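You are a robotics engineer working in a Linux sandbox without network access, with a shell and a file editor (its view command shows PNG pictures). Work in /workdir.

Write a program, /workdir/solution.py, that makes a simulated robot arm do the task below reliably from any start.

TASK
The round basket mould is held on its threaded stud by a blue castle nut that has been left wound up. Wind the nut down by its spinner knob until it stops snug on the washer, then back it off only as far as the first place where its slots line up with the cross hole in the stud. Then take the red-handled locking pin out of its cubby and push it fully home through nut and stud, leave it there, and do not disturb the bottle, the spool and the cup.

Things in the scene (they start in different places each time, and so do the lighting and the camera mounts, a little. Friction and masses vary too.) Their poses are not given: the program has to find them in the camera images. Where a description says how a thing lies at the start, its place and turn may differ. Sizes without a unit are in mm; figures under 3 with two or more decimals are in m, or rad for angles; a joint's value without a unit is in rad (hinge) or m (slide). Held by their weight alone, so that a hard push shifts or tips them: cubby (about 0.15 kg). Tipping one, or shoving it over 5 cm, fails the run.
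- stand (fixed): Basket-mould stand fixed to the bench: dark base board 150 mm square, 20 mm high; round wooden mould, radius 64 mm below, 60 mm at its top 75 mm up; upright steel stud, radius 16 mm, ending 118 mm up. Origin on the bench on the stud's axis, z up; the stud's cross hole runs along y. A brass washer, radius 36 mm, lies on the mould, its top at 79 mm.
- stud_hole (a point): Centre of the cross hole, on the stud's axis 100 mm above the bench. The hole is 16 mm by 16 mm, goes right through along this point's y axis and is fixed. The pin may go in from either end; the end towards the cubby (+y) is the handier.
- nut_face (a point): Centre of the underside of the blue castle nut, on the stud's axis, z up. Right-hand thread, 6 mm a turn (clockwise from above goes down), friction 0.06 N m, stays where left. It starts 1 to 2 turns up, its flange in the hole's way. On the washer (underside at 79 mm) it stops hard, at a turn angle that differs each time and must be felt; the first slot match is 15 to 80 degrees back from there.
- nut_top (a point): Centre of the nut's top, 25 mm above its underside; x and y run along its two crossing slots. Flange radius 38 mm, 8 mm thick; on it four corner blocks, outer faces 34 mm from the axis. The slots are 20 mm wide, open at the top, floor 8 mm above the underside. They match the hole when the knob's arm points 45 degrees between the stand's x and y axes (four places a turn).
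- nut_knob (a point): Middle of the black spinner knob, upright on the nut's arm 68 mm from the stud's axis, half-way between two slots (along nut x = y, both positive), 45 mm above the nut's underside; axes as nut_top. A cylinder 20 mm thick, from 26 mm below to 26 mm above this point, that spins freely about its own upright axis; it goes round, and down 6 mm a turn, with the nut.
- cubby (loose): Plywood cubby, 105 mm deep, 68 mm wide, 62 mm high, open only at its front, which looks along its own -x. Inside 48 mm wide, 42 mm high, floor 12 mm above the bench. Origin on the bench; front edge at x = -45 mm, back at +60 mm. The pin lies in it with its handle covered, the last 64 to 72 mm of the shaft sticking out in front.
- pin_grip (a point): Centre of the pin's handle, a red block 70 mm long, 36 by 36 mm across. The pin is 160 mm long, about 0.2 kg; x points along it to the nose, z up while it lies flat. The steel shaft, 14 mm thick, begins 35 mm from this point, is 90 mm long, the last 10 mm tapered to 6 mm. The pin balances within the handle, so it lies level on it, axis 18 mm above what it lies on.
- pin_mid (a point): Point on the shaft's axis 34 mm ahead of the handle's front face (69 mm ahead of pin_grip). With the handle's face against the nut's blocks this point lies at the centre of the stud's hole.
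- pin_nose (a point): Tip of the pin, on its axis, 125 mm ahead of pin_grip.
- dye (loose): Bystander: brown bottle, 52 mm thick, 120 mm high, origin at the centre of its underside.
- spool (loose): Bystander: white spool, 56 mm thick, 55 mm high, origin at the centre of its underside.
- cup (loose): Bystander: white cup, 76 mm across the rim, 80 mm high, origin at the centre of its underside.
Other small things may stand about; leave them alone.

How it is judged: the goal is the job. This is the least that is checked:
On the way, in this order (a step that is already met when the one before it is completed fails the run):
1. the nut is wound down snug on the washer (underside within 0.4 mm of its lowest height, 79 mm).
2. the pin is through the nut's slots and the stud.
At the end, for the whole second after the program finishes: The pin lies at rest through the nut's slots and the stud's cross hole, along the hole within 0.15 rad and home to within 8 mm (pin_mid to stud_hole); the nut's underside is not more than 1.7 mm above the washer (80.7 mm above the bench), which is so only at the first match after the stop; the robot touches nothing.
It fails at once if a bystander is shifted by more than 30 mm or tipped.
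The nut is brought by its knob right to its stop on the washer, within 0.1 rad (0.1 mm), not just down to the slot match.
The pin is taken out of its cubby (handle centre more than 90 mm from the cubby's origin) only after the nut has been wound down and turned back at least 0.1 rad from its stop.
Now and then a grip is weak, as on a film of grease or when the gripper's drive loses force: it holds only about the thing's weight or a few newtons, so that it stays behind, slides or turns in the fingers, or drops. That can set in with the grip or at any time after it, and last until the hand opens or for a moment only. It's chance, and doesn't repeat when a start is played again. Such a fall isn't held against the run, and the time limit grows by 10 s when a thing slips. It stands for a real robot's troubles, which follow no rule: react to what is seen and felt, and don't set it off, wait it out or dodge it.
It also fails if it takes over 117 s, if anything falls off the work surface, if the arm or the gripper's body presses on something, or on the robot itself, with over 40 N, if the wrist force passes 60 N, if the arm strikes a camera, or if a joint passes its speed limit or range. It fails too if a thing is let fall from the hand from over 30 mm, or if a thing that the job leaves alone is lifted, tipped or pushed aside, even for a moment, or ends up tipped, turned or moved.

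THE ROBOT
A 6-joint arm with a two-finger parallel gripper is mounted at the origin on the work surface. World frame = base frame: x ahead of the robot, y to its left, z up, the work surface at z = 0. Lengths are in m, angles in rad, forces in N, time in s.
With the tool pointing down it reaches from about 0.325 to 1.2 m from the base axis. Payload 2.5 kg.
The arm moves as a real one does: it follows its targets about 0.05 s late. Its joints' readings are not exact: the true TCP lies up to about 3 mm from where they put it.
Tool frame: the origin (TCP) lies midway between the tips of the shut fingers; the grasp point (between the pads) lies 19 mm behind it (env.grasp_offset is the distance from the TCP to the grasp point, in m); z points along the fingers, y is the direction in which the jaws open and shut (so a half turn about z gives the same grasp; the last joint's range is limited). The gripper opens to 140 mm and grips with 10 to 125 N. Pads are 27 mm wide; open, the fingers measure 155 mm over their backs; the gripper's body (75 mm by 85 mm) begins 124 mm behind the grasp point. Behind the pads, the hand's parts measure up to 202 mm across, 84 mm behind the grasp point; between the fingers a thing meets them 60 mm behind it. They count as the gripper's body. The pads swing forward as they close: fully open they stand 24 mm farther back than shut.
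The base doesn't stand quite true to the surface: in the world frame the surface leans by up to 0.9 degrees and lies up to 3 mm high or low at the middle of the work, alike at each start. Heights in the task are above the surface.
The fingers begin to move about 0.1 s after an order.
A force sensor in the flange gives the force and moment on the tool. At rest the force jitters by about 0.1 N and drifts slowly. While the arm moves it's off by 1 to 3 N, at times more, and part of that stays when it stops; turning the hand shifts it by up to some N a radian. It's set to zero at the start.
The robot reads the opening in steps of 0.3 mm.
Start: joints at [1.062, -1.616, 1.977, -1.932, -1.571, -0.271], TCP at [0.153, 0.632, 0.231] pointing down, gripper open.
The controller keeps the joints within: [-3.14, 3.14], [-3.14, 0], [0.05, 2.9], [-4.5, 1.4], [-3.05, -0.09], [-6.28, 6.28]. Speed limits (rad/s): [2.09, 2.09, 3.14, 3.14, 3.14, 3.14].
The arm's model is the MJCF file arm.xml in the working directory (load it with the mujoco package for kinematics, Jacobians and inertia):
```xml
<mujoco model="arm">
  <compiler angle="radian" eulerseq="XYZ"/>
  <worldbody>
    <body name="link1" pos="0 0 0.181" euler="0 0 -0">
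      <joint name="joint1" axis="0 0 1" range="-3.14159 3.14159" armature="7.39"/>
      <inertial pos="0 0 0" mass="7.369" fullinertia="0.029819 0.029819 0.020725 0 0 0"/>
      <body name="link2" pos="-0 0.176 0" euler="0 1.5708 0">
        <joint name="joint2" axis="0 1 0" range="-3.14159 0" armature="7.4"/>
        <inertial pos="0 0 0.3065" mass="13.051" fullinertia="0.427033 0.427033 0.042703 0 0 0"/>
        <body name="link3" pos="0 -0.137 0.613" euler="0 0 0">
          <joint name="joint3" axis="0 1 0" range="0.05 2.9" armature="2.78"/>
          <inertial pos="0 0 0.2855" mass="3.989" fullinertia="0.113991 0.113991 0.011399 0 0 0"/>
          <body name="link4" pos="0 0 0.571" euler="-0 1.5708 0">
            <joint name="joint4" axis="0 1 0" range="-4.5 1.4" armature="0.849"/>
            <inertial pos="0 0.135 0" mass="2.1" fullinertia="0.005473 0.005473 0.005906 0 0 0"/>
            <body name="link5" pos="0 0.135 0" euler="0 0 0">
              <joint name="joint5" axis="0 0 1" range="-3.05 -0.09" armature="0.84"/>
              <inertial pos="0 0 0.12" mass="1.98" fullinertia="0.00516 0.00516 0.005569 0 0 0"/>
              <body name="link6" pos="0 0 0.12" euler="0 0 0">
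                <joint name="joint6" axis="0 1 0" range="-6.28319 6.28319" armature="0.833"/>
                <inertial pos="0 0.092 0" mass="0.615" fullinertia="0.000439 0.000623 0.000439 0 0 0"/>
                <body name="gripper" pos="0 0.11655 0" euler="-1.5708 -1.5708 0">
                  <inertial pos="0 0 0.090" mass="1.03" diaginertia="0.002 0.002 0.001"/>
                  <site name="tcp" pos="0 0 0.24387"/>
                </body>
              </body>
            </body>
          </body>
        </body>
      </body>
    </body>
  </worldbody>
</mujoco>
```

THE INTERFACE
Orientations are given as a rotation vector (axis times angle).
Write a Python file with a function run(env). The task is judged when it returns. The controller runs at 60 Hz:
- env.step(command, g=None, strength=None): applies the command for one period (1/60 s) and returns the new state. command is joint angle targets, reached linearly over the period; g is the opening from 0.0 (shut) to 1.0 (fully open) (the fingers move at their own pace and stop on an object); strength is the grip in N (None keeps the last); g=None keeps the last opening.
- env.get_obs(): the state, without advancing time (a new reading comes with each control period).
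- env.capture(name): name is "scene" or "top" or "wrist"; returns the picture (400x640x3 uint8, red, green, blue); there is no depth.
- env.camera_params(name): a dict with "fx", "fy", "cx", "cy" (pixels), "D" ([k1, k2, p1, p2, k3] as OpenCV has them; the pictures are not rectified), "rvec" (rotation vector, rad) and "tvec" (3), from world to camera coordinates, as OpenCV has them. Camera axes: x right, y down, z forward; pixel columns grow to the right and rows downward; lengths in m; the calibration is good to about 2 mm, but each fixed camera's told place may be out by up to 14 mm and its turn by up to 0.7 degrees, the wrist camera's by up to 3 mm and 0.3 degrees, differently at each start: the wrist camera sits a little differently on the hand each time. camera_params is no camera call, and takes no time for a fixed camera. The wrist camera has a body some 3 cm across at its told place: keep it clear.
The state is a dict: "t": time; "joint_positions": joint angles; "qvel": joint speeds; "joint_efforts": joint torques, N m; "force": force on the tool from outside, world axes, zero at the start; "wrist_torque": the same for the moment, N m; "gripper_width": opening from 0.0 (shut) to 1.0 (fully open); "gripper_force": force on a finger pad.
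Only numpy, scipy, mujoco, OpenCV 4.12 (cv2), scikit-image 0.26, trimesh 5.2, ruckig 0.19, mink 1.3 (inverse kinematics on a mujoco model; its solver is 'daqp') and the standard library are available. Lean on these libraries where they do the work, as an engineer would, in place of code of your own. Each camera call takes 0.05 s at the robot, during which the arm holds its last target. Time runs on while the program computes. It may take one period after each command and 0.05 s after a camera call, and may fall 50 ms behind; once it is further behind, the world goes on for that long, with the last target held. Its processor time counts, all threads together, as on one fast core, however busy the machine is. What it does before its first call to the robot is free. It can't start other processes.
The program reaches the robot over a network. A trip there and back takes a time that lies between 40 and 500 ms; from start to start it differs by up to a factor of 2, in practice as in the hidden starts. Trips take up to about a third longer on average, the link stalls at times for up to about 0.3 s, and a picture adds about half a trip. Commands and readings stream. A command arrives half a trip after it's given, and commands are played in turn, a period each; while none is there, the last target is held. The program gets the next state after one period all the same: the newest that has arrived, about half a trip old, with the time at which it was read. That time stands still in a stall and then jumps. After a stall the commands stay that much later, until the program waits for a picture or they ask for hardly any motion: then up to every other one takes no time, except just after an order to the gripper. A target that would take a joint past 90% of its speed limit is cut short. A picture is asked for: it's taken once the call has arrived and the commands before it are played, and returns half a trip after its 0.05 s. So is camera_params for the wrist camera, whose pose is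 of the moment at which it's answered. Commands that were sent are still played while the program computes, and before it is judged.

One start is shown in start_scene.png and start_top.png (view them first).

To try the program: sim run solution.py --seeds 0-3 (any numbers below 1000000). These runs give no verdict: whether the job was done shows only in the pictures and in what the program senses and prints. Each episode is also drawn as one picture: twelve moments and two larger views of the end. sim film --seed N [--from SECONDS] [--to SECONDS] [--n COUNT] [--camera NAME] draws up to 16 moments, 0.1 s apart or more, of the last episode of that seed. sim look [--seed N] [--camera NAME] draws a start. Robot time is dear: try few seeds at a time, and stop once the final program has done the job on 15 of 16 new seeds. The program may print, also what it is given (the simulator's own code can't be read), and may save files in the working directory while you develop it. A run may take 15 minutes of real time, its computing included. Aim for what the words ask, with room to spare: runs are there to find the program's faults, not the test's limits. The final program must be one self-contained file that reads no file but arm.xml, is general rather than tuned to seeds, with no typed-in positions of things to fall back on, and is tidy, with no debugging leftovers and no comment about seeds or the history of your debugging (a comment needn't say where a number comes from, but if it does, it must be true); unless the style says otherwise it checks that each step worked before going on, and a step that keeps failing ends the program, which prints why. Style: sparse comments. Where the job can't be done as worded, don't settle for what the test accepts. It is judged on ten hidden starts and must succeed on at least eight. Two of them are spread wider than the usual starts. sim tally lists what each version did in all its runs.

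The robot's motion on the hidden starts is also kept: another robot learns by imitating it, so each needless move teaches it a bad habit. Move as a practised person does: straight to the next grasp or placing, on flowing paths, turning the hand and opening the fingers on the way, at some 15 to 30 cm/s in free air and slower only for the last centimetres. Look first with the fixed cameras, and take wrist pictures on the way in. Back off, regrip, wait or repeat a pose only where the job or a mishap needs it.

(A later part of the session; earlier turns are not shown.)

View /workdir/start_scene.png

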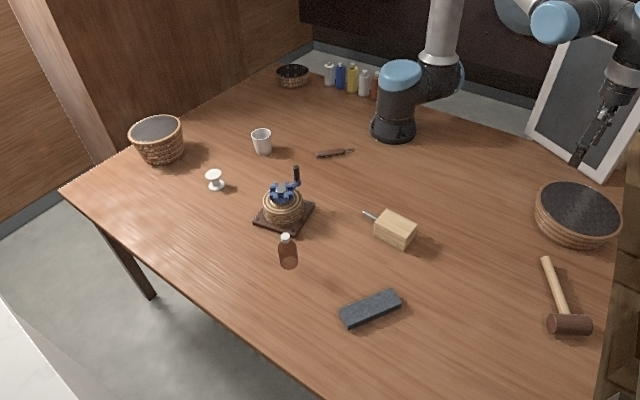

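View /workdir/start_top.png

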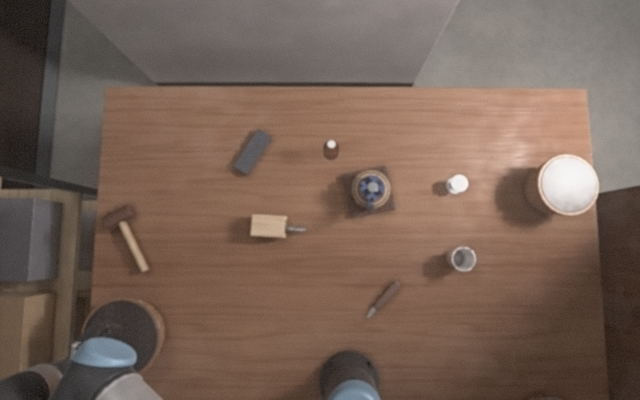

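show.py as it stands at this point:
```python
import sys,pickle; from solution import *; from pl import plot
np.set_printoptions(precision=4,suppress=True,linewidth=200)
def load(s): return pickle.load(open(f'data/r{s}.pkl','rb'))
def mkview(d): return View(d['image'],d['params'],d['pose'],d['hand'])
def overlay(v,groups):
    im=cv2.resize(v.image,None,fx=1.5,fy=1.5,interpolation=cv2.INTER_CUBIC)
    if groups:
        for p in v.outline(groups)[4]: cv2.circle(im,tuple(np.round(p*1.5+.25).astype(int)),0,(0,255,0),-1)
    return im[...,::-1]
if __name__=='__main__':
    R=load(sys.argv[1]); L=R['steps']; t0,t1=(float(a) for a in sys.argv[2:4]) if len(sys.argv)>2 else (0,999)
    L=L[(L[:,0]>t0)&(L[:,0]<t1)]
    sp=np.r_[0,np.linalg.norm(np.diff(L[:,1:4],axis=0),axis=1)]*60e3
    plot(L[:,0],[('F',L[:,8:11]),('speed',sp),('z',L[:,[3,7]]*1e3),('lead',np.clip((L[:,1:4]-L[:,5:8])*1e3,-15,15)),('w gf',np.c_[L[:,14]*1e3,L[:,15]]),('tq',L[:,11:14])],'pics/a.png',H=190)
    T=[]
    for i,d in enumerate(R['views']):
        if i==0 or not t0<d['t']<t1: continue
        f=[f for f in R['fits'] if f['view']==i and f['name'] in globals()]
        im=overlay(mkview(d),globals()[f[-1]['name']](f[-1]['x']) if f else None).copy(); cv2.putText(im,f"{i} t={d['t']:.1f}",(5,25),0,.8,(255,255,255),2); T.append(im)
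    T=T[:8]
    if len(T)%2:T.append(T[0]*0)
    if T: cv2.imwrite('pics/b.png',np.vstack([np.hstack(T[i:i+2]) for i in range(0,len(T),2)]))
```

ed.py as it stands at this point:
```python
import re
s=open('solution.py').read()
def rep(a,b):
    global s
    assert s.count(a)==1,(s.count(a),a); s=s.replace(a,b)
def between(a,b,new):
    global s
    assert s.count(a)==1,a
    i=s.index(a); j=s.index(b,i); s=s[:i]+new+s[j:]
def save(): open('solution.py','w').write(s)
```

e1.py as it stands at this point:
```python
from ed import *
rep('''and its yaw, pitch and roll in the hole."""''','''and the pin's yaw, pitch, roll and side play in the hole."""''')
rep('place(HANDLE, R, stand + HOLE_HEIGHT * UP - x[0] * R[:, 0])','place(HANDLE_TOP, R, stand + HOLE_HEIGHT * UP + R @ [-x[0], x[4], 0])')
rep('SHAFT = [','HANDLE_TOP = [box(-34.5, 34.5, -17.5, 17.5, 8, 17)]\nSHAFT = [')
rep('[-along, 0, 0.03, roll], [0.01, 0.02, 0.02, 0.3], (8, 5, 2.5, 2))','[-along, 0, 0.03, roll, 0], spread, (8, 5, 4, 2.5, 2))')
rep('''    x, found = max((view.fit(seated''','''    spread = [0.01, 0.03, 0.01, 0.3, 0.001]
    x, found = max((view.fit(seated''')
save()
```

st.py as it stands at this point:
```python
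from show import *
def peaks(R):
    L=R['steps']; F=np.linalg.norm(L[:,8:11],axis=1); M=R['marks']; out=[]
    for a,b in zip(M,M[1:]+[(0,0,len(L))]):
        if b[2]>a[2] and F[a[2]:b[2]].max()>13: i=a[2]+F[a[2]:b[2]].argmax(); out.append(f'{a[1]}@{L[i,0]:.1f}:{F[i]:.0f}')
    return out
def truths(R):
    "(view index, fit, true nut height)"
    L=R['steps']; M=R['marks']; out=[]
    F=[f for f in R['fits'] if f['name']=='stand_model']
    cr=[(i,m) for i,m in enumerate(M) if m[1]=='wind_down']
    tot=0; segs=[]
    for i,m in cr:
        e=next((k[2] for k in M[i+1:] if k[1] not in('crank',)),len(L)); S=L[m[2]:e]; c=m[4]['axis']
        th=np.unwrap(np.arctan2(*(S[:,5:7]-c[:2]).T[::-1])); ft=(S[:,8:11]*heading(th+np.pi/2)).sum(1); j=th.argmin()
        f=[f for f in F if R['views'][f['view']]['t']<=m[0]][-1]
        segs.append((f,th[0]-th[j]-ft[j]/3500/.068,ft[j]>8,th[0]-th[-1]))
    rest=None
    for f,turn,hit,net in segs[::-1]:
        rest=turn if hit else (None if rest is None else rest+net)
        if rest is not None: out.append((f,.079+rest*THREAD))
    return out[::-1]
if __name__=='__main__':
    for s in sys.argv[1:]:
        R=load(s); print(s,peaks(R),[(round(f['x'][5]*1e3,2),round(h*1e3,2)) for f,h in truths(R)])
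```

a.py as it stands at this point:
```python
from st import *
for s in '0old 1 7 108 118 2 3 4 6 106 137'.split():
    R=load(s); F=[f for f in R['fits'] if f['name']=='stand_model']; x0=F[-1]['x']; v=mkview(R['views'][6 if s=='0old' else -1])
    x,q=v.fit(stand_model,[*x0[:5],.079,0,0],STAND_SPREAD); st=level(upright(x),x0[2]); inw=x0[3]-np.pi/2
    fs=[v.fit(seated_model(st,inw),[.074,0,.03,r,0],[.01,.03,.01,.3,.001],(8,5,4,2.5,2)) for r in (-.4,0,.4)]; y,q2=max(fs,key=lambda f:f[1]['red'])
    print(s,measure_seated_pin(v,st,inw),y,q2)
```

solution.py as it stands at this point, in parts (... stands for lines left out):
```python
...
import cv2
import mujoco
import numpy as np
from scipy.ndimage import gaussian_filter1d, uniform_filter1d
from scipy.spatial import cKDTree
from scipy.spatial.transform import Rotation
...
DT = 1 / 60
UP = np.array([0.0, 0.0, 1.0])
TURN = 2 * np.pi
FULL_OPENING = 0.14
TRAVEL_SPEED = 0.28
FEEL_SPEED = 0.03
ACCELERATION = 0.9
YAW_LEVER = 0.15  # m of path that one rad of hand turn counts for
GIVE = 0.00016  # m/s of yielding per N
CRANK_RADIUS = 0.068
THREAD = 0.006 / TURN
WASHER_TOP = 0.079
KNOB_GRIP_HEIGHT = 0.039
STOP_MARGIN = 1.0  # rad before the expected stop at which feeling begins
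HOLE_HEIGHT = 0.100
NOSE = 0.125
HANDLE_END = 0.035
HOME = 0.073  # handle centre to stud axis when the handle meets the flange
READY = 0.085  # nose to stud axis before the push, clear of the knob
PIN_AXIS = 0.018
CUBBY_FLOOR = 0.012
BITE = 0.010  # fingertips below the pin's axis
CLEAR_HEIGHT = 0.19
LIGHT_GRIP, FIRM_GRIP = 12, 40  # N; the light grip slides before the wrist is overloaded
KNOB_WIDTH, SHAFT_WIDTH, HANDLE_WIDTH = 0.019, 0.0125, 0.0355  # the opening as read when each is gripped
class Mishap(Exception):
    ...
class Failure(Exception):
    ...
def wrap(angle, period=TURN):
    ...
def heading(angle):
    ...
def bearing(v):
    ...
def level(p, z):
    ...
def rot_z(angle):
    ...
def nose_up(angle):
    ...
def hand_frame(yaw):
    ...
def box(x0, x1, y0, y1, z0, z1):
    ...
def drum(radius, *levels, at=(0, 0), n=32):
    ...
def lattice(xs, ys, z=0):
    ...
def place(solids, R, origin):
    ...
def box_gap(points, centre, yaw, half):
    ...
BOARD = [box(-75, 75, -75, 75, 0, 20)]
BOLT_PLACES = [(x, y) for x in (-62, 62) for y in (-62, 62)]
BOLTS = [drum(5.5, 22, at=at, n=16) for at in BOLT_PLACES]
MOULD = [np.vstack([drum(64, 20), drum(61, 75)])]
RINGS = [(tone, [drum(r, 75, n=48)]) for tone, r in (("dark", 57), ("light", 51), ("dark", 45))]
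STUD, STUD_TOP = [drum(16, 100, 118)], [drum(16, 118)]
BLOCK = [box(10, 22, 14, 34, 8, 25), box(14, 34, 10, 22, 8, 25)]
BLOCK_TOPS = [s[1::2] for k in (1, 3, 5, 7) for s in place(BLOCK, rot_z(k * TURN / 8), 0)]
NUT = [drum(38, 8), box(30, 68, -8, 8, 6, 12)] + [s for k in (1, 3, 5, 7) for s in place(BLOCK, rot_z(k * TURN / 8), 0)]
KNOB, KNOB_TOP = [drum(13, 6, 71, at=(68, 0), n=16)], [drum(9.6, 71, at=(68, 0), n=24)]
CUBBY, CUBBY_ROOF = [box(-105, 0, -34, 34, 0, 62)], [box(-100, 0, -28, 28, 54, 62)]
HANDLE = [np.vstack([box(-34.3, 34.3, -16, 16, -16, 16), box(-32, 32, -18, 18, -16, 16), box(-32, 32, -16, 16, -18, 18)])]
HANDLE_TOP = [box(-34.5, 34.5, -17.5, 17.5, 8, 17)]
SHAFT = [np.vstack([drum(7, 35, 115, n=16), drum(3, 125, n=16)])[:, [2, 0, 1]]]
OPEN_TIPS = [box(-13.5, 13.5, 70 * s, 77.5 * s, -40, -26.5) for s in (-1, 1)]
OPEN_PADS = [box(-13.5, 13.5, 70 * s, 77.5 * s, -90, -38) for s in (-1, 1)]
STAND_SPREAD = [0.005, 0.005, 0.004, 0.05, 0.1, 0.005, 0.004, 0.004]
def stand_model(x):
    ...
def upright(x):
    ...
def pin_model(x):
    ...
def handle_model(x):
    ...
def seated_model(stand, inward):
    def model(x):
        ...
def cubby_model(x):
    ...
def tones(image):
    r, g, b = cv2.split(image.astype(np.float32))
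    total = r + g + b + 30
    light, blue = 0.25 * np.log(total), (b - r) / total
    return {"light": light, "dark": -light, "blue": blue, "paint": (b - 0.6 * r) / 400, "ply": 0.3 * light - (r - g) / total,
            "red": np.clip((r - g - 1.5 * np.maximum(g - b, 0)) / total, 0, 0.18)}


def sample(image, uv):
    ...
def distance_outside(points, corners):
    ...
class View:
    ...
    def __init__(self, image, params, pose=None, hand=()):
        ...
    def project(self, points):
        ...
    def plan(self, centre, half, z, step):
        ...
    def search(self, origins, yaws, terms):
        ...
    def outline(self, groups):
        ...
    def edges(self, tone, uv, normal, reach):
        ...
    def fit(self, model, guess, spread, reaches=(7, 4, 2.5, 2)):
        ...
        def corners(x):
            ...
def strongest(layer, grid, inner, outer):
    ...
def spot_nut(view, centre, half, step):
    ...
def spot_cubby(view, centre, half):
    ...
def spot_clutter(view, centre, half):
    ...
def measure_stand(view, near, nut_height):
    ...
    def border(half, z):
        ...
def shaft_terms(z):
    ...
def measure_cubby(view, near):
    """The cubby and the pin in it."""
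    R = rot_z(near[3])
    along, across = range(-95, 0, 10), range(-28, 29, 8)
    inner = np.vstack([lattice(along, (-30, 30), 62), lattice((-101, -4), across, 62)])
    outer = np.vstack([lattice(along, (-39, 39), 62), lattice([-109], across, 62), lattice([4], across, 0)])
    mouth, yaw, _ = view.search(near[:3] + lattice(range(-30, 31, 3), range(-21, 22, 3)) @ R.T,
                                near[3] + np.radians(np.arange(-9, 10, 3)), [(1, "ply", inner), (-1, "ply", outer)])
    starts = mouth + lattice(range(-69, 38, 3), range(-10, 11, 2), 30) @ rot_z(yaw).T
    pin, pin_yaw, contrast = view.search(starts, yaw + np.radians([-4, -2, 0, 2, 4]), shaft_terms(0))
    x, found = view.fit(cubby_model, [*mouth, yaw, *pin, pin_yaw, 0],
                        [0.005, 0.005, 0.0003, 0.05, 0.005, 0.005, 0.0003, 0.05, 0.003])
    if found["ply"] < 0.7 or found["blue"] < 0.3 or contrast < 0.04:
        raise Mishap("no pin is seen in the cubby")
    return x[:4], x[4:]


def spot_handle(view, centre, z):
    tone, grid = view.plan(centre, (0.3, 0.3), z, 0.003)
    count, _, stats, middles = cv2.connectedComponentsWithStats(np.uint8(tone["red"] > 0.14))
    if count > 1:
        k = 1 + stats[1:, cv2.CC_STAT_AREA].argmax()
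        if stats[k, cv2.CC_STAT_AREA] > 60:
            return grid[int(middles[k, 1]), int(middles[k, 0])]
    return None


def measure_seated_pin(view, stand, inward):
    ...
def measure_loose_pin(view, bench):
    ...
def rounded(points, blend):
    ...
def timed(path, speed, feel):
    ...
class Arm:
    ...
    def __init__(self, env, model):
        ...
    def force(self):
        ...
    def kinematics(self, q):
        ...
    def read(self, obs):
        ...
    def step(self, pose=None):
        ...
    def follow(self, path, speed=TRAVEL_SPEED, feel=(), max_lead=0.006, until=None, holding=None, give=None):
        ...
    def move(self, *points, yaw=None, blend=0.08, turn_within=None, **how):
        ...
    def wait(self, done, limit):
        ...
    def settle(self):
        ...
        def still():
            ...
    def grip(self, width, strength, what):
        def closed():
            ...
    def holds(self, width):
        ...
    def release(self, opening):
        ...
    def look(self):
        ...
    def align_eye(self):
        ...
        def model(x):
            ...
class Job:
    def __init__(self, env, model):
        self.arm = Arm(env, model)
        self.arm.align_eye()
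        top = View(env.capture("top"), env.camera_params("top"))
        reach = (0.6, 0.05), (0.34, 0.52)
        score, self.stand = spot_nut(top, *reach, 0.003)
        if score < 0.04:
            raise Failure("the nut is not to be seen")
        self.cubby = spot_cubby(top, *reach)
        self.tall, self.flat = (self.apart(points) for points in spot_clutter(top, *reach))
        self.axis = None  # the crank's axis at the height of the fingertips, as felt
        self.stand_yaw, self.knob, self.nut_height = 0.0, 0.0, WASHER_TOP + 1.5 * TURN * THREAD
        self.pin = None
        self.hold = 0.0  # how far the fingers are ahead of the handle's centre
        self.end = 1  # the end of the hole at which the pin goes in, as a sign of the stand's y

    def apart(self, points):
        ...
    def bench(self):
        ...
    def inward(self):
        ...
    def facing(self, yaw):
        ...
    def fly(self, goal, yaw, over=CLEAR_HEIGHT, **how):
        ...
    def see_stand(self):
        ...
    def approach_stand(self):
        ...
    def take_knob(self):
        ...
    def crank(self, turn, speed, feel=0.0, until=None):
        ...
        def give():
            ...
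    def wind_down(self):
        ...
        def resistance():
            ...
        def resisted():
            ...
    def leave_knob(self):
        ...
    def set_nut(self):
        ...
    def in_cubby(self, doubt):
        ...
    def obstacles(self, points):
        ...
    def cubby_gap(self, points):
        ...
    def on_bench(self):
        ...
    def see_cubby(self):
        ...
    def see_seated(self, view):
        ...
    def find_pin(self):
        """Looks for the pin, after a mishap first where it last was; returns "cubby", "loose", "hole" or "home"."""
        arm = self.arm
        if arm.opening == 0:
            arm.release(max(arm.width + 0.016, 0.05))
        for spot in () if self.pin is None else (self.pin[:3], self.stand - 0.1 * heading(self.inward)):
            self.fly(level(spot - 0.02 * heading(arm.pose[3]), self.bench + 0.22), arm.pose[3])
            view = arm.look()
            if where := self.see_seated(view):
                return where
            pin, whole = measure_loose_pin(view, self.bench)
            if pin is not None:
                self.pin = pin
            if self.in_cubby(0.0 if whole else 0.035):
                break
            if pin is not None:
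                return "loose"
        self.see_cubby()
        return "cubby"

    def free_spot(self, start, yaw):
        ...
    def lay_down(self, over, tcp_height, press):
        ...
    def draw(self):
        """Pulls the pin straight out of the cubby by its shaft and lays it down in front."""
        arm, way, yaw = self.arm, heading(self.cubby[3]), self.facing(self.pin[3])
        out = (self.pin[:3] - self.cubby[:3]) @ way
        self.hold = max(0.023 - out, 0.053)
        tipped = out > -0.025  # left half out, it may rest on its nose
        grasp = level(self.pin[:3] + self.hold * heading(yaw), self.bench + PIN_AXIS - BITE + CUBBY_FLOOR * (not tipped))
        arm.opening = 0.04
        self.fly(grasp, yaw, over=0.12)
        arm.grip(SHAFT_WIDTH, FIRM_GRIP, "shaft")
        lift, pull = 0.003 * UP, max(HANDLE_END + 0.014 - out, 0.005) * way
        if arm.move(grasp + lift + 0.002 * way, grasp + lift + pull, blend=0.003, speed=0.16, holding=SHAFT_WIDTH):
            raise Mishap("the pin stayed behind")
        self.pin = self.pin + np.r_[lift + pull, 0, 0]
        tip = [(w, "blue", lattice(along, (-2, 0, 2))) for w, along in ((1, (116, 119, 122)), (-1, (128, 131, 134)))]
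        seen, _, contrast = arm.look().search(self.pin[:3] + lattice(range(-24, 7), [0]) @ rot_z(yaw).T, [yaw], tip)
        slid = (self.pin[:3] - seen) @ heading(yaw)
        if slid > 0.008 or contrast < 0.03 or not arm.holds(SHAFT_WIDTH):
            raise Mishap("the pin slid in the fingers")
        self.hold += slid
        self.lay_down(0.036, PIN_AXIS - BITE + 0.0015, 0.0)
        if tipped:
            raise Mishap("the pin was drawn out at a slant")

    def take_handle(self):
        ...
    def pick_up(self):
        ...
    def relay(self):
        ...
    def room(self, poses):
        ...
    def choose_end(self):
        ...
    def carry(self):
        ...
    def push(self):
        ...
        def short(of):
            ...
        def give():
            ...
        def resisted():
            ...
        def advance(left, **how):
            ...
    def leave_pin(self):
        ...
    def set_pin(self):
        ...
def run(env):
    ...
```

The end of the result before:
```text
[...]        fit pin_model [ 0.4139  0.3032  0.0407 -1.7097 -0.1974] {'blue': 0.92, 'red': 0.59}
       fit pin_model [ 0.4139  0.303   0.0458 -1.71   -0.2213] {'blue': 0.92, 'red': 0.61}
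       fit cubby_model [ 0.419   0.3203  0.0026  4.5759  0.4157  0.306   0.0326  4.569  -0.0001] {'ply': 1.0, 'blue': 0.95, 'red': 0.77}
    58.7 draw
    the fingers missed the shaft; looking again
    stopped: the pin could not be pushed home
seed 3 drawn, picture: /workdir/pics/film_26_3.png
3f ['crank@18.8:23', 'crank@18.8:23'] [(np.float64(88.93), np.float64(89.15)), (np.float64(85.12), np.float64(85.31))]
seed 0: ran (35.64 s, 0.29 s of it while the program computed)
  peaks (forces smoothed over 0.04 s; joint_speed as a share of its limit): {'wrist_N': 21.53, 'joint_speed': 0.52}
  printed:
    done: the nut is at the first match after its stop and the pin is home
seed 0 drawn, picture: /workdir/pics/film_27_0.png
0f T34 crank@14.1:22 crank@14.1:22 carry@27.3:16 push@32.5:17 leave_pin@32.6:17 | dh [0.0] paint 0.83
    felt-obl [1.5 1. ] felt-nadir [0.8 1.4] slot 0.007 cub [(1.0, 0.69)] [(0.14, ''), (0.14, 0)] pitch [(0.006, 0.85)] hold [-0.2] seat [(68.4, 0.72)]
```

```bash
cd /workdir; python show.py 3f 26 36; cp pics/a.png pics/c.png; cp pics/b.png pics/d.png; python show.py 0f 22 40; python - <<'E'
import cv2,numpy as np
cv2.imwrite('pics/d.png',np.vstack([cv2.imread('pics/d.png')[:600],cv2.imread('pics/b.png')[-1200:]]))
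cv2.imwrite('pics/c.png',np.vstack([cv2.imread('pics/c.png')[:950],cv2.imread('pics/a.png')[:950]]))
E
```

View /workdir/pics/c.png

View /workdir/pics/d.png

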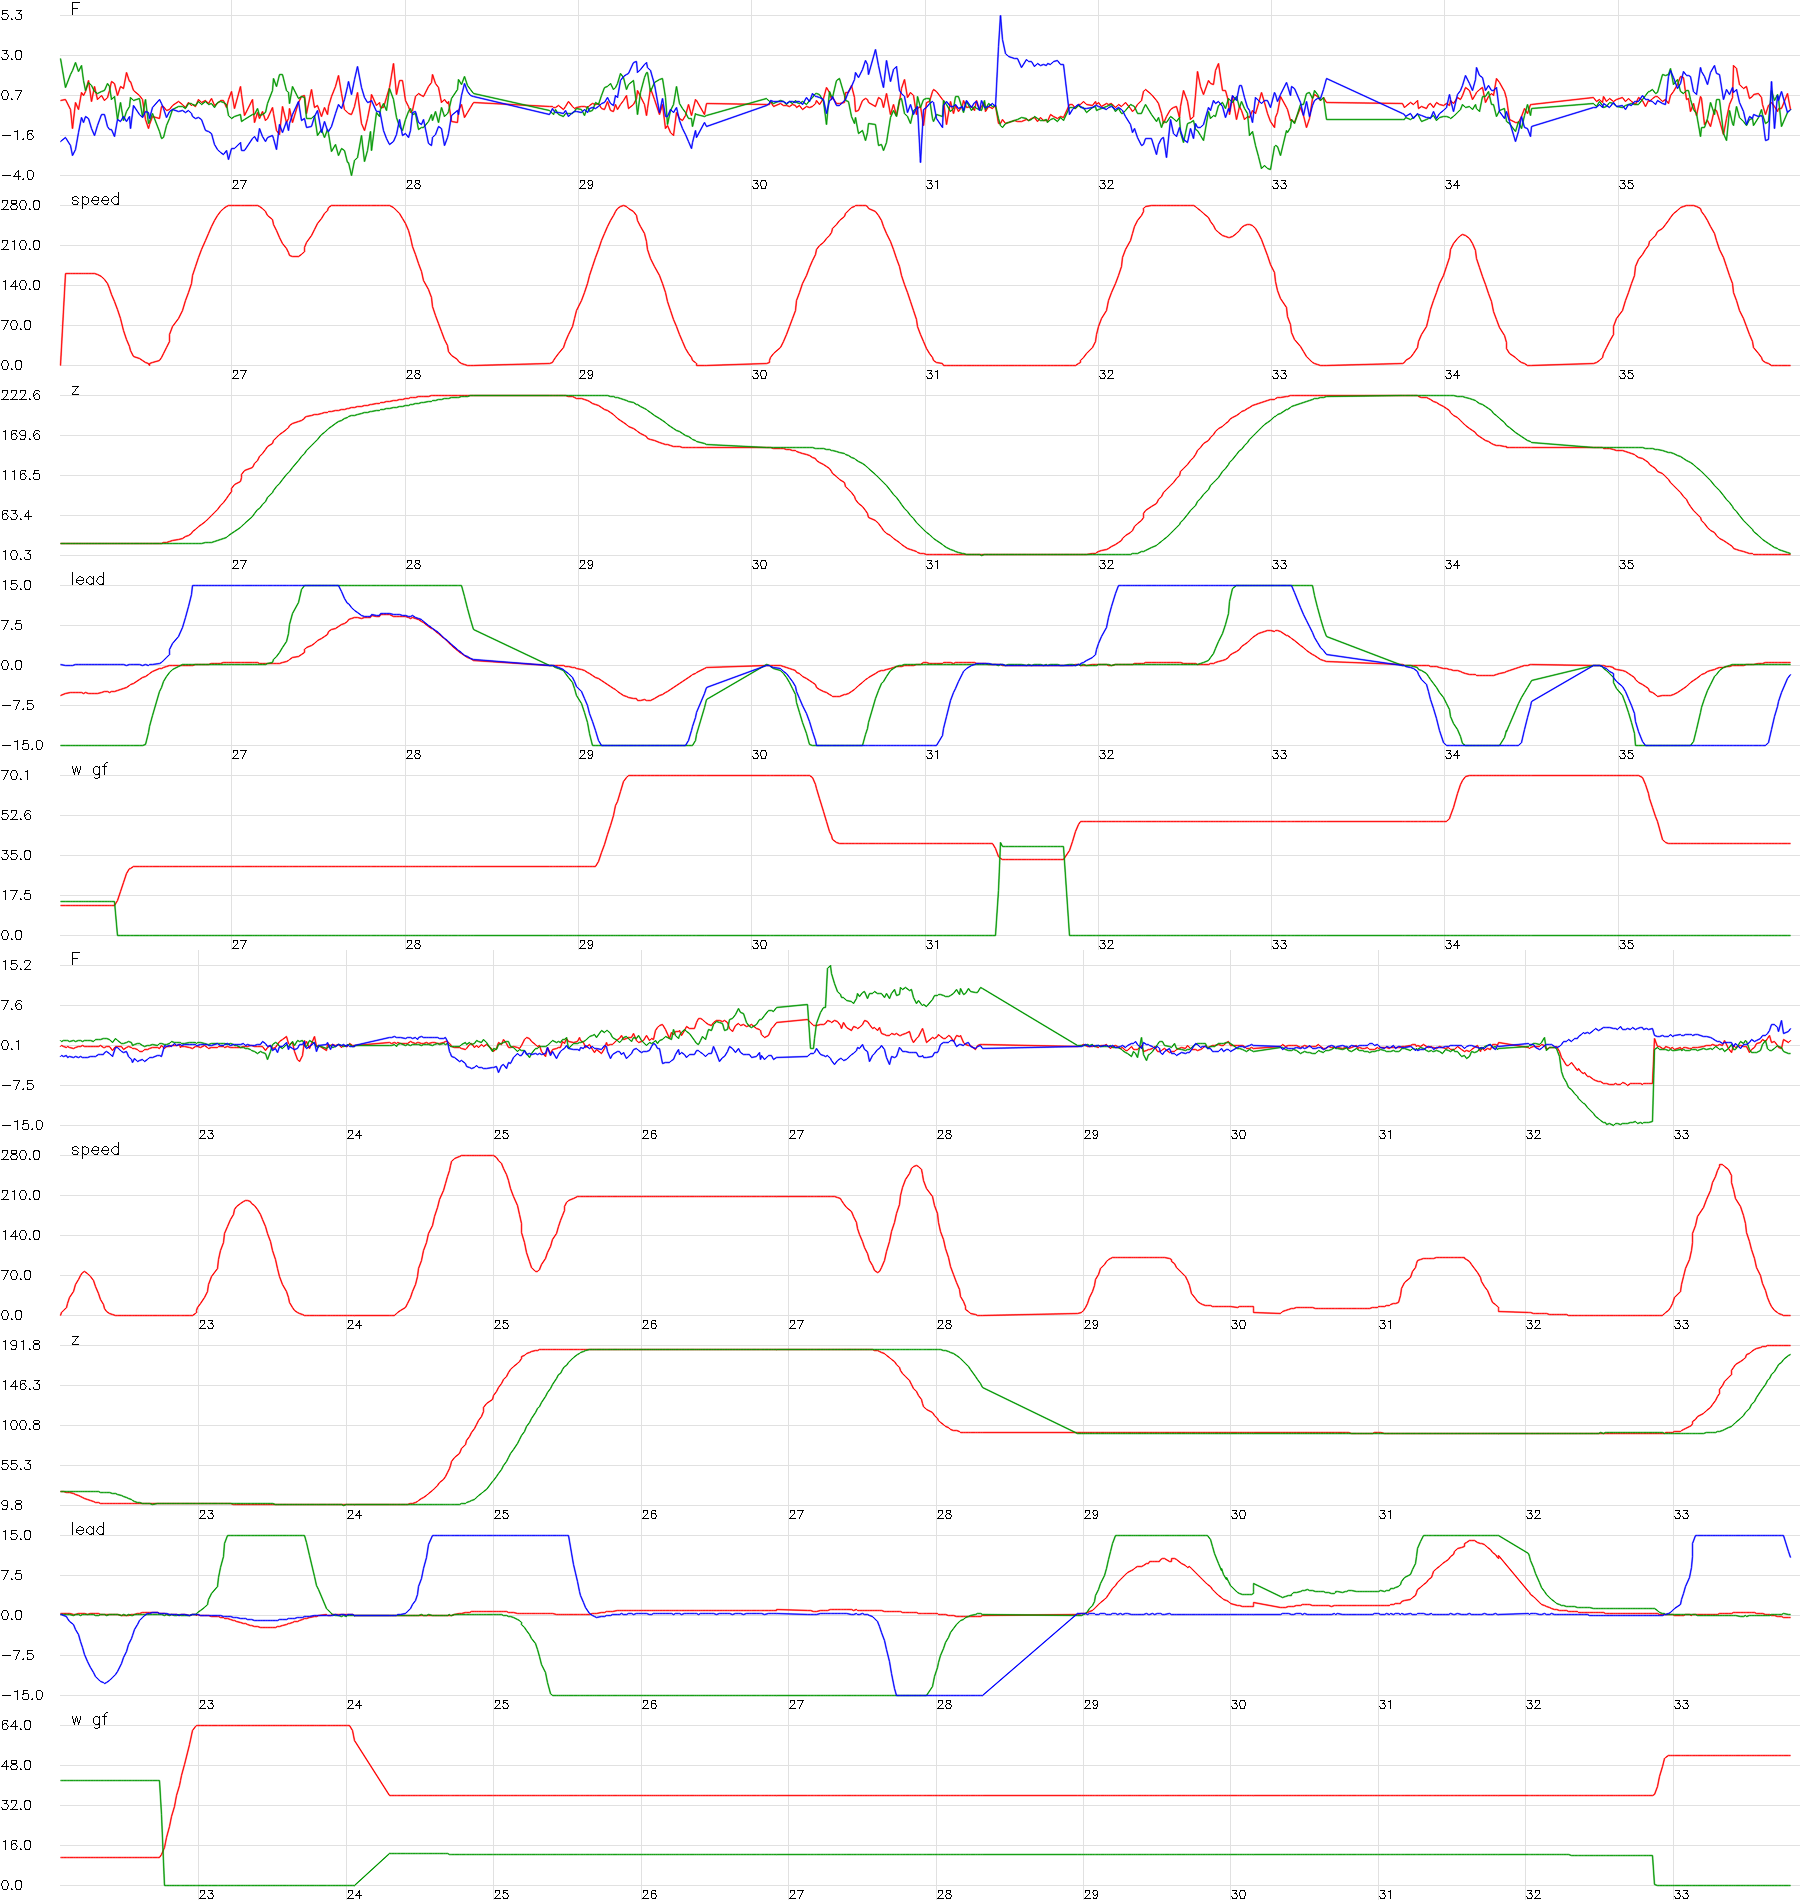

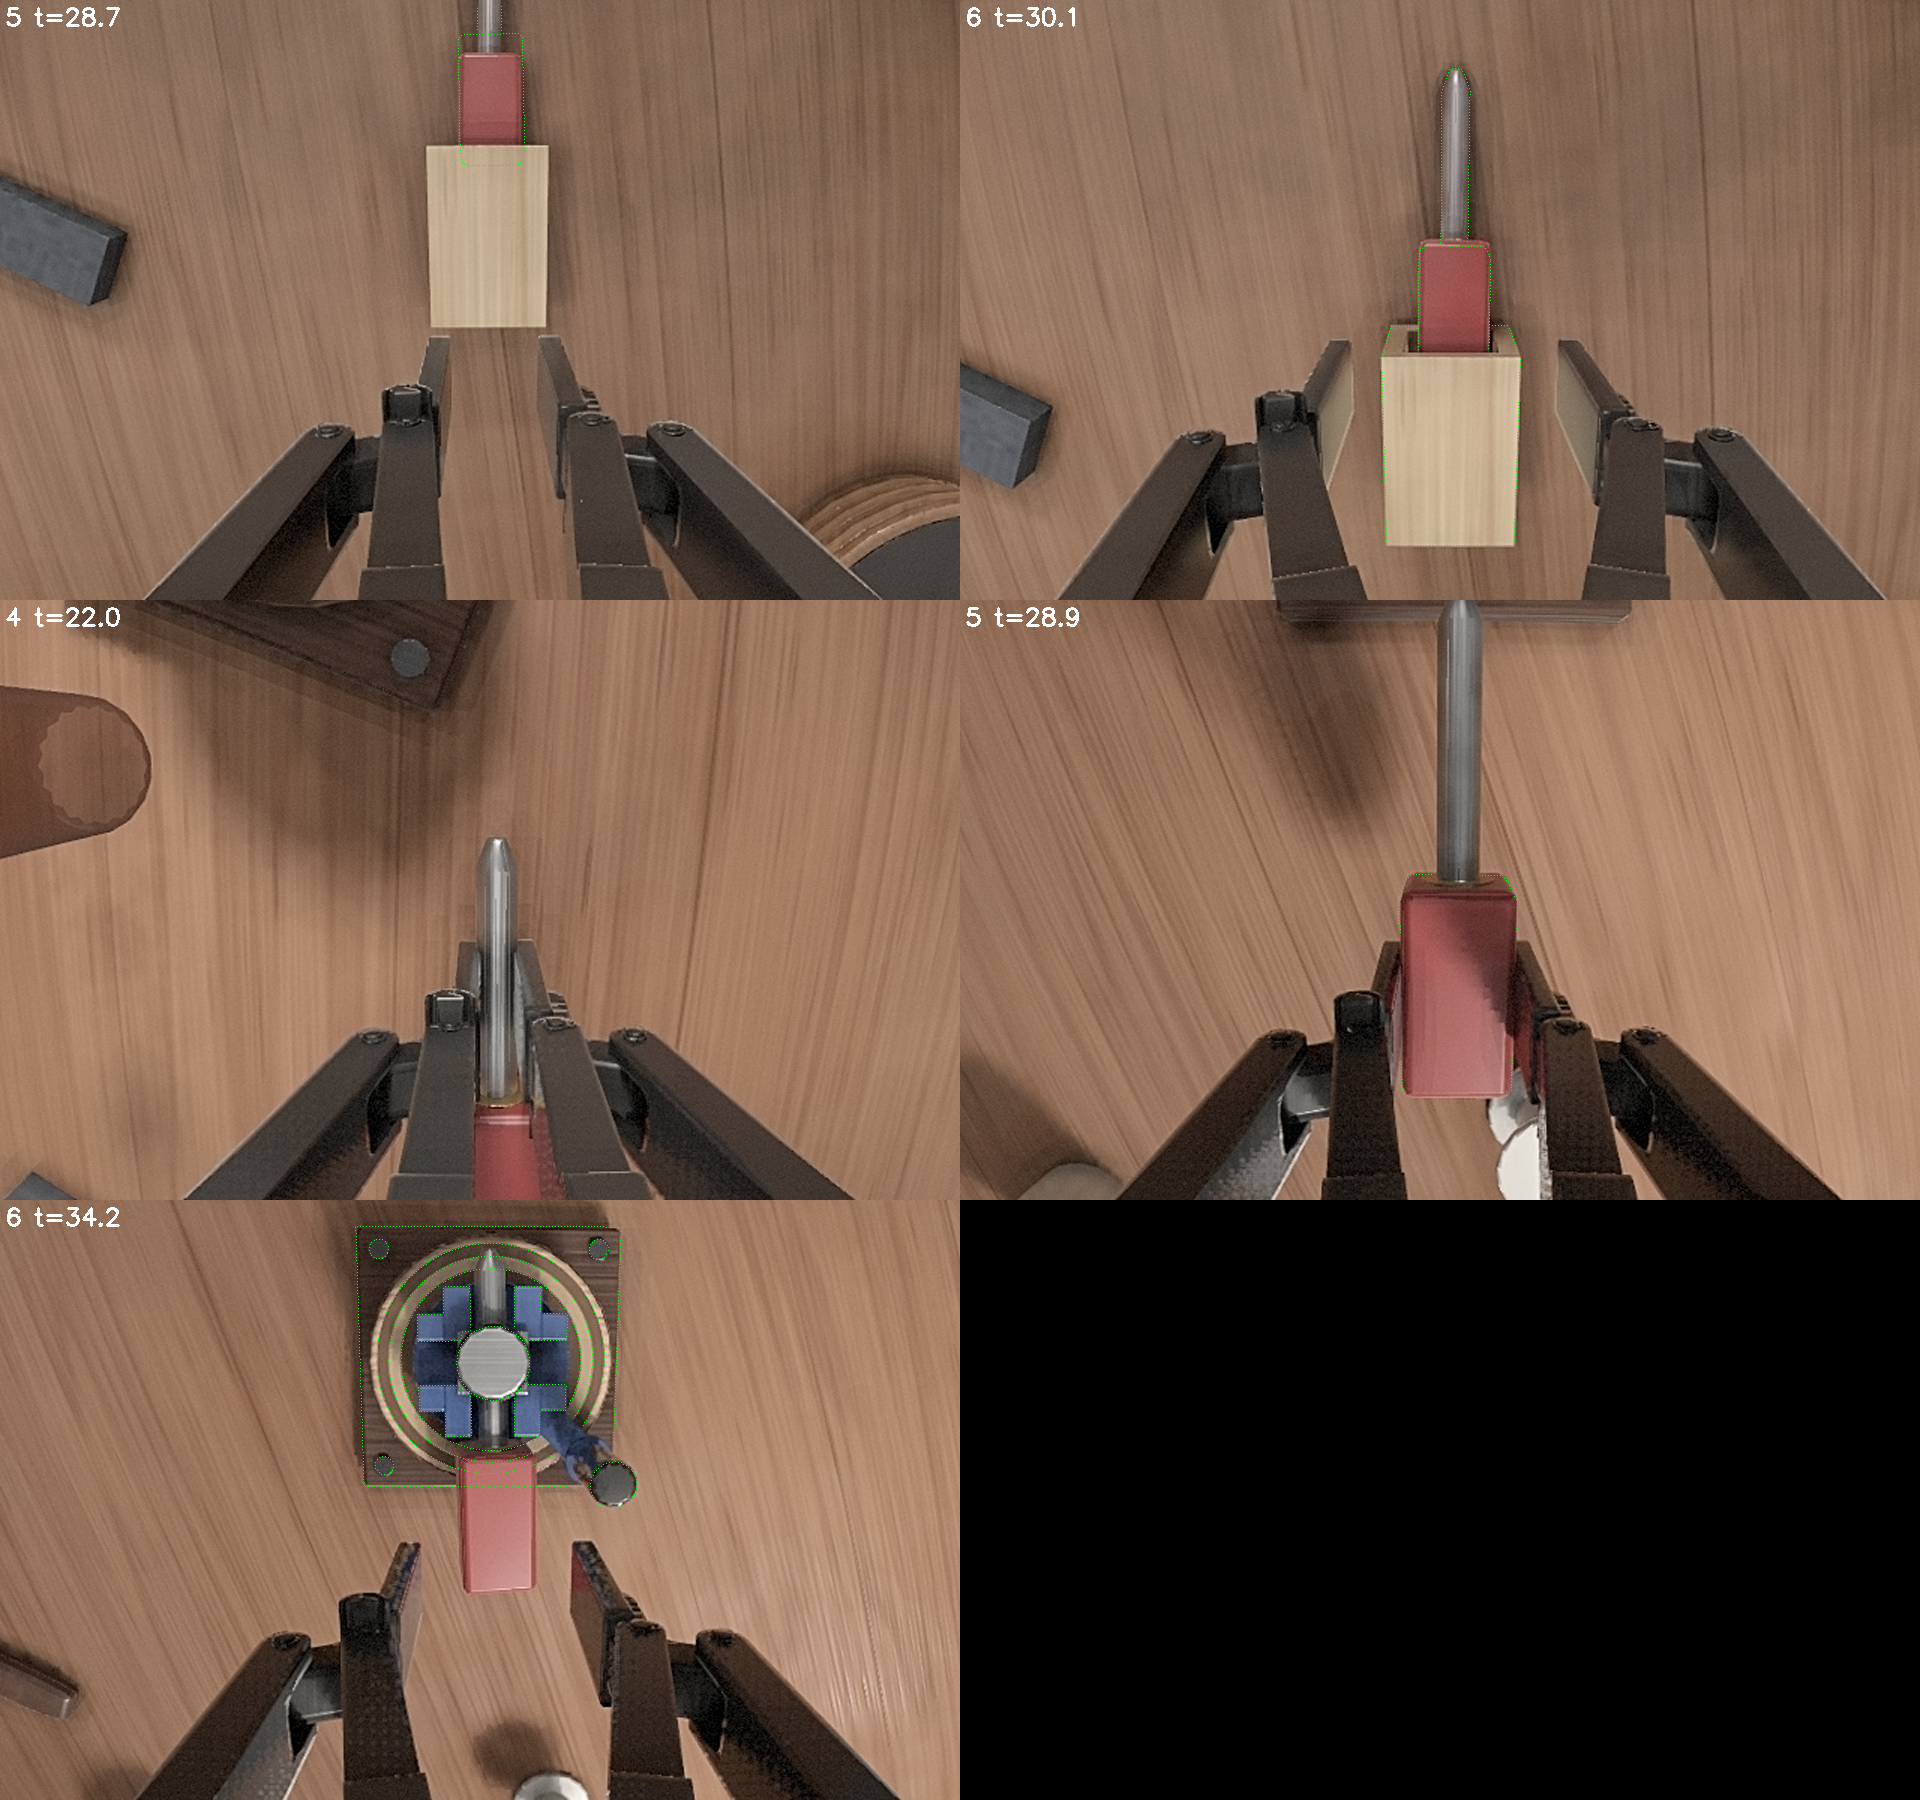

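```bash
cd /workdir; cat > e1.py <<'E'
from ed import *
rep('np.clip((r - g - 1.5 * np.maximum(g - b, 0)) / total, 0, 0.18)','np.clip((r - g - 2.2 * np.maximum(g - b, 0)) / total, 0, 0.12)')
rep('tone["red"] > 0.14','tone["red"] > 0.08')
rep('max(0.023 - out, 0.053)','max(0.023 - out, 0.064)')
rep('range(-69, 38, 3)','range(-69, 55, 3)')
rep('''            raise Mishap("the pin stayed behind")''','''            self.pin = None
            raise Mishap("the pin stayed behind")''')
rep('''        self.see_cubby()
        return "cubby"''','''        self.pin = np.r_[self.cubby[:3] + 0.05 * heading(self.cubby[3]), self.cubby[3], 0]
        self.see_cubby()
        return "cubby"''')
save()
E
python e1.py; cat > a.py <<'E'
from st import *
T=[]
for s in '0old 0f 1 7 108 118 2 3 4 6 106 137 5'.split():
    R=load(s); F=[f for f in R['fits'] if f['name']=='stand_model' and f['view']<6 and f['found']['dark']>.5]; x0=F[-1]['x']; v=mkview(R['views'][6 if s=='0old' else -1])
    x,q=v.fit(stand_model,[*x0[:5],.079,0,0],STAND_SPREAD); st=level(upright(x),x0[2]); inw=x0[3]-np.pi/2*(-1 if s=='0f' else 1)
    fs=[v.fit(seated_model(st,inw),[.074,0,.03,r,0],[.01,.03,.01,.3,.001],(8,5,4,2.5,2)) for r in (-.4,0,.4)]; y,q2=max(fs,key=lambda f:f[1]['red'])
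    out=[]
    for f in R['fits']:
        w=mkview(R['views'][f['view']])
        if len(f['x'])==5 and f['spread'][2]==.001 and f['name']!='model' :
            x,q=w.fit(handle_model,f['guess'],f['spread'],*f['args']); out.append(np.r_[((x[:3]-f['guess'][:3])@heading(x[3]))*1e3,x[4],q['red']].round(3))
    loose=[measure_loose_pin(mkview(R['views'][i]),x0[2]) for i in sorted({f['view'] for f in R['fits'] if f['name']=='pin_model' and f['spread'][2]==.03})[:2]]
    false=[(i,int((mkview(d).tone['red']>.08).sum())) for i,d in enumerate(R['views'][:3])]
    print(s,measure_seated_pin(v,st,inw),y[0].round(4),round(q2['red'],2),out[:3],loose,false)
E
python a.py
```

```text
0old 0.07349501231896961 0.0736 0.7 [array([0.955, 0.004, 0.798])] [] [(0, 235), (1, 67), (2, 155)]
0f 0.07299073328598199 0.073 0.85 [array([ 0.109, -0.02 ,  0.793])] [] [(0, 235), (1, 89), (2, 120)]
1 0.07273011826997317 0.0727 0.79 [array([0.932, 0.042, 0.769]), array([0.957, 0.012, 0.819])] [(array([ 0.3849,  0.1411,  0.0196, -1.2636,  0.0133]), np.True_)] [(0, 52), (1, 154), (2, 139)]
7 0.07294228978193153 0.0727 0.74 [array([0.36 , 0.024, 0.868])] [] [(0, 80), (1, 53), (2, 54)]
108 0.07279781945829314 0.0728 0.75 [array([-1.503, -0.048,  0.725])] [(array([ 0.4332,  0.1851,  0.025 , -1.8182, -0.0193]), np.True_)] [(0, 110), (1, 18), (2, 5)]
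118 0.07336799006410483 0.0734 0.79 [array([0.601, 0.   , 0.841])] [] [(0, 97), (1, 41), (2, 47)]
2 0.0732655807925701 0.0732 0.82 [array([ 0.989, -0.008,  0.885])] [] [(0, 85), (1, 57), (2, 55)]
3 0.07285743090215908 0.0729 0.8 [array([1.584, 0.014, 0.862])] [] [(0, 73), (1, 41), (2, 31)]
4 0.07342986566734441 0.0734 0.85 [array([ 1.866, -0.003,  0.841])] [] [(0, 89), (1, 67), (2, 57)]
6 0.07302521186970225 0.073 0.84 [array([0.334, 0.011, 0.802])] [] [(0, 120), (1, 138), (2, 107)]
106 0.07270095433392791 0.0727 0.76 [array([0.301, 0.014, 0.857])] [] [(0, 189), (1, 74), (2, 159)]
137 0.07260260201708886 0.0726 0.76 [array([1.518, 0.013, 0.821])] [] [(0, 185), (1, 252), (2, 222)]
5 None 0.0747 0.01 [array([1.198, 0.026, 0.789]), array([0.748, 0.031, 0.809]), array([1.798, 0.029, 0.817])] [(array([ 0.5234,  0.1616,  0.0218, -1.7353,  0.0252]), np.True_), (array([ 0.5251,  0.1719,  0.0209, -1.7311,  0.0137]), np.True_)] [(0, 118), (1, 233), (2, 147)]
```

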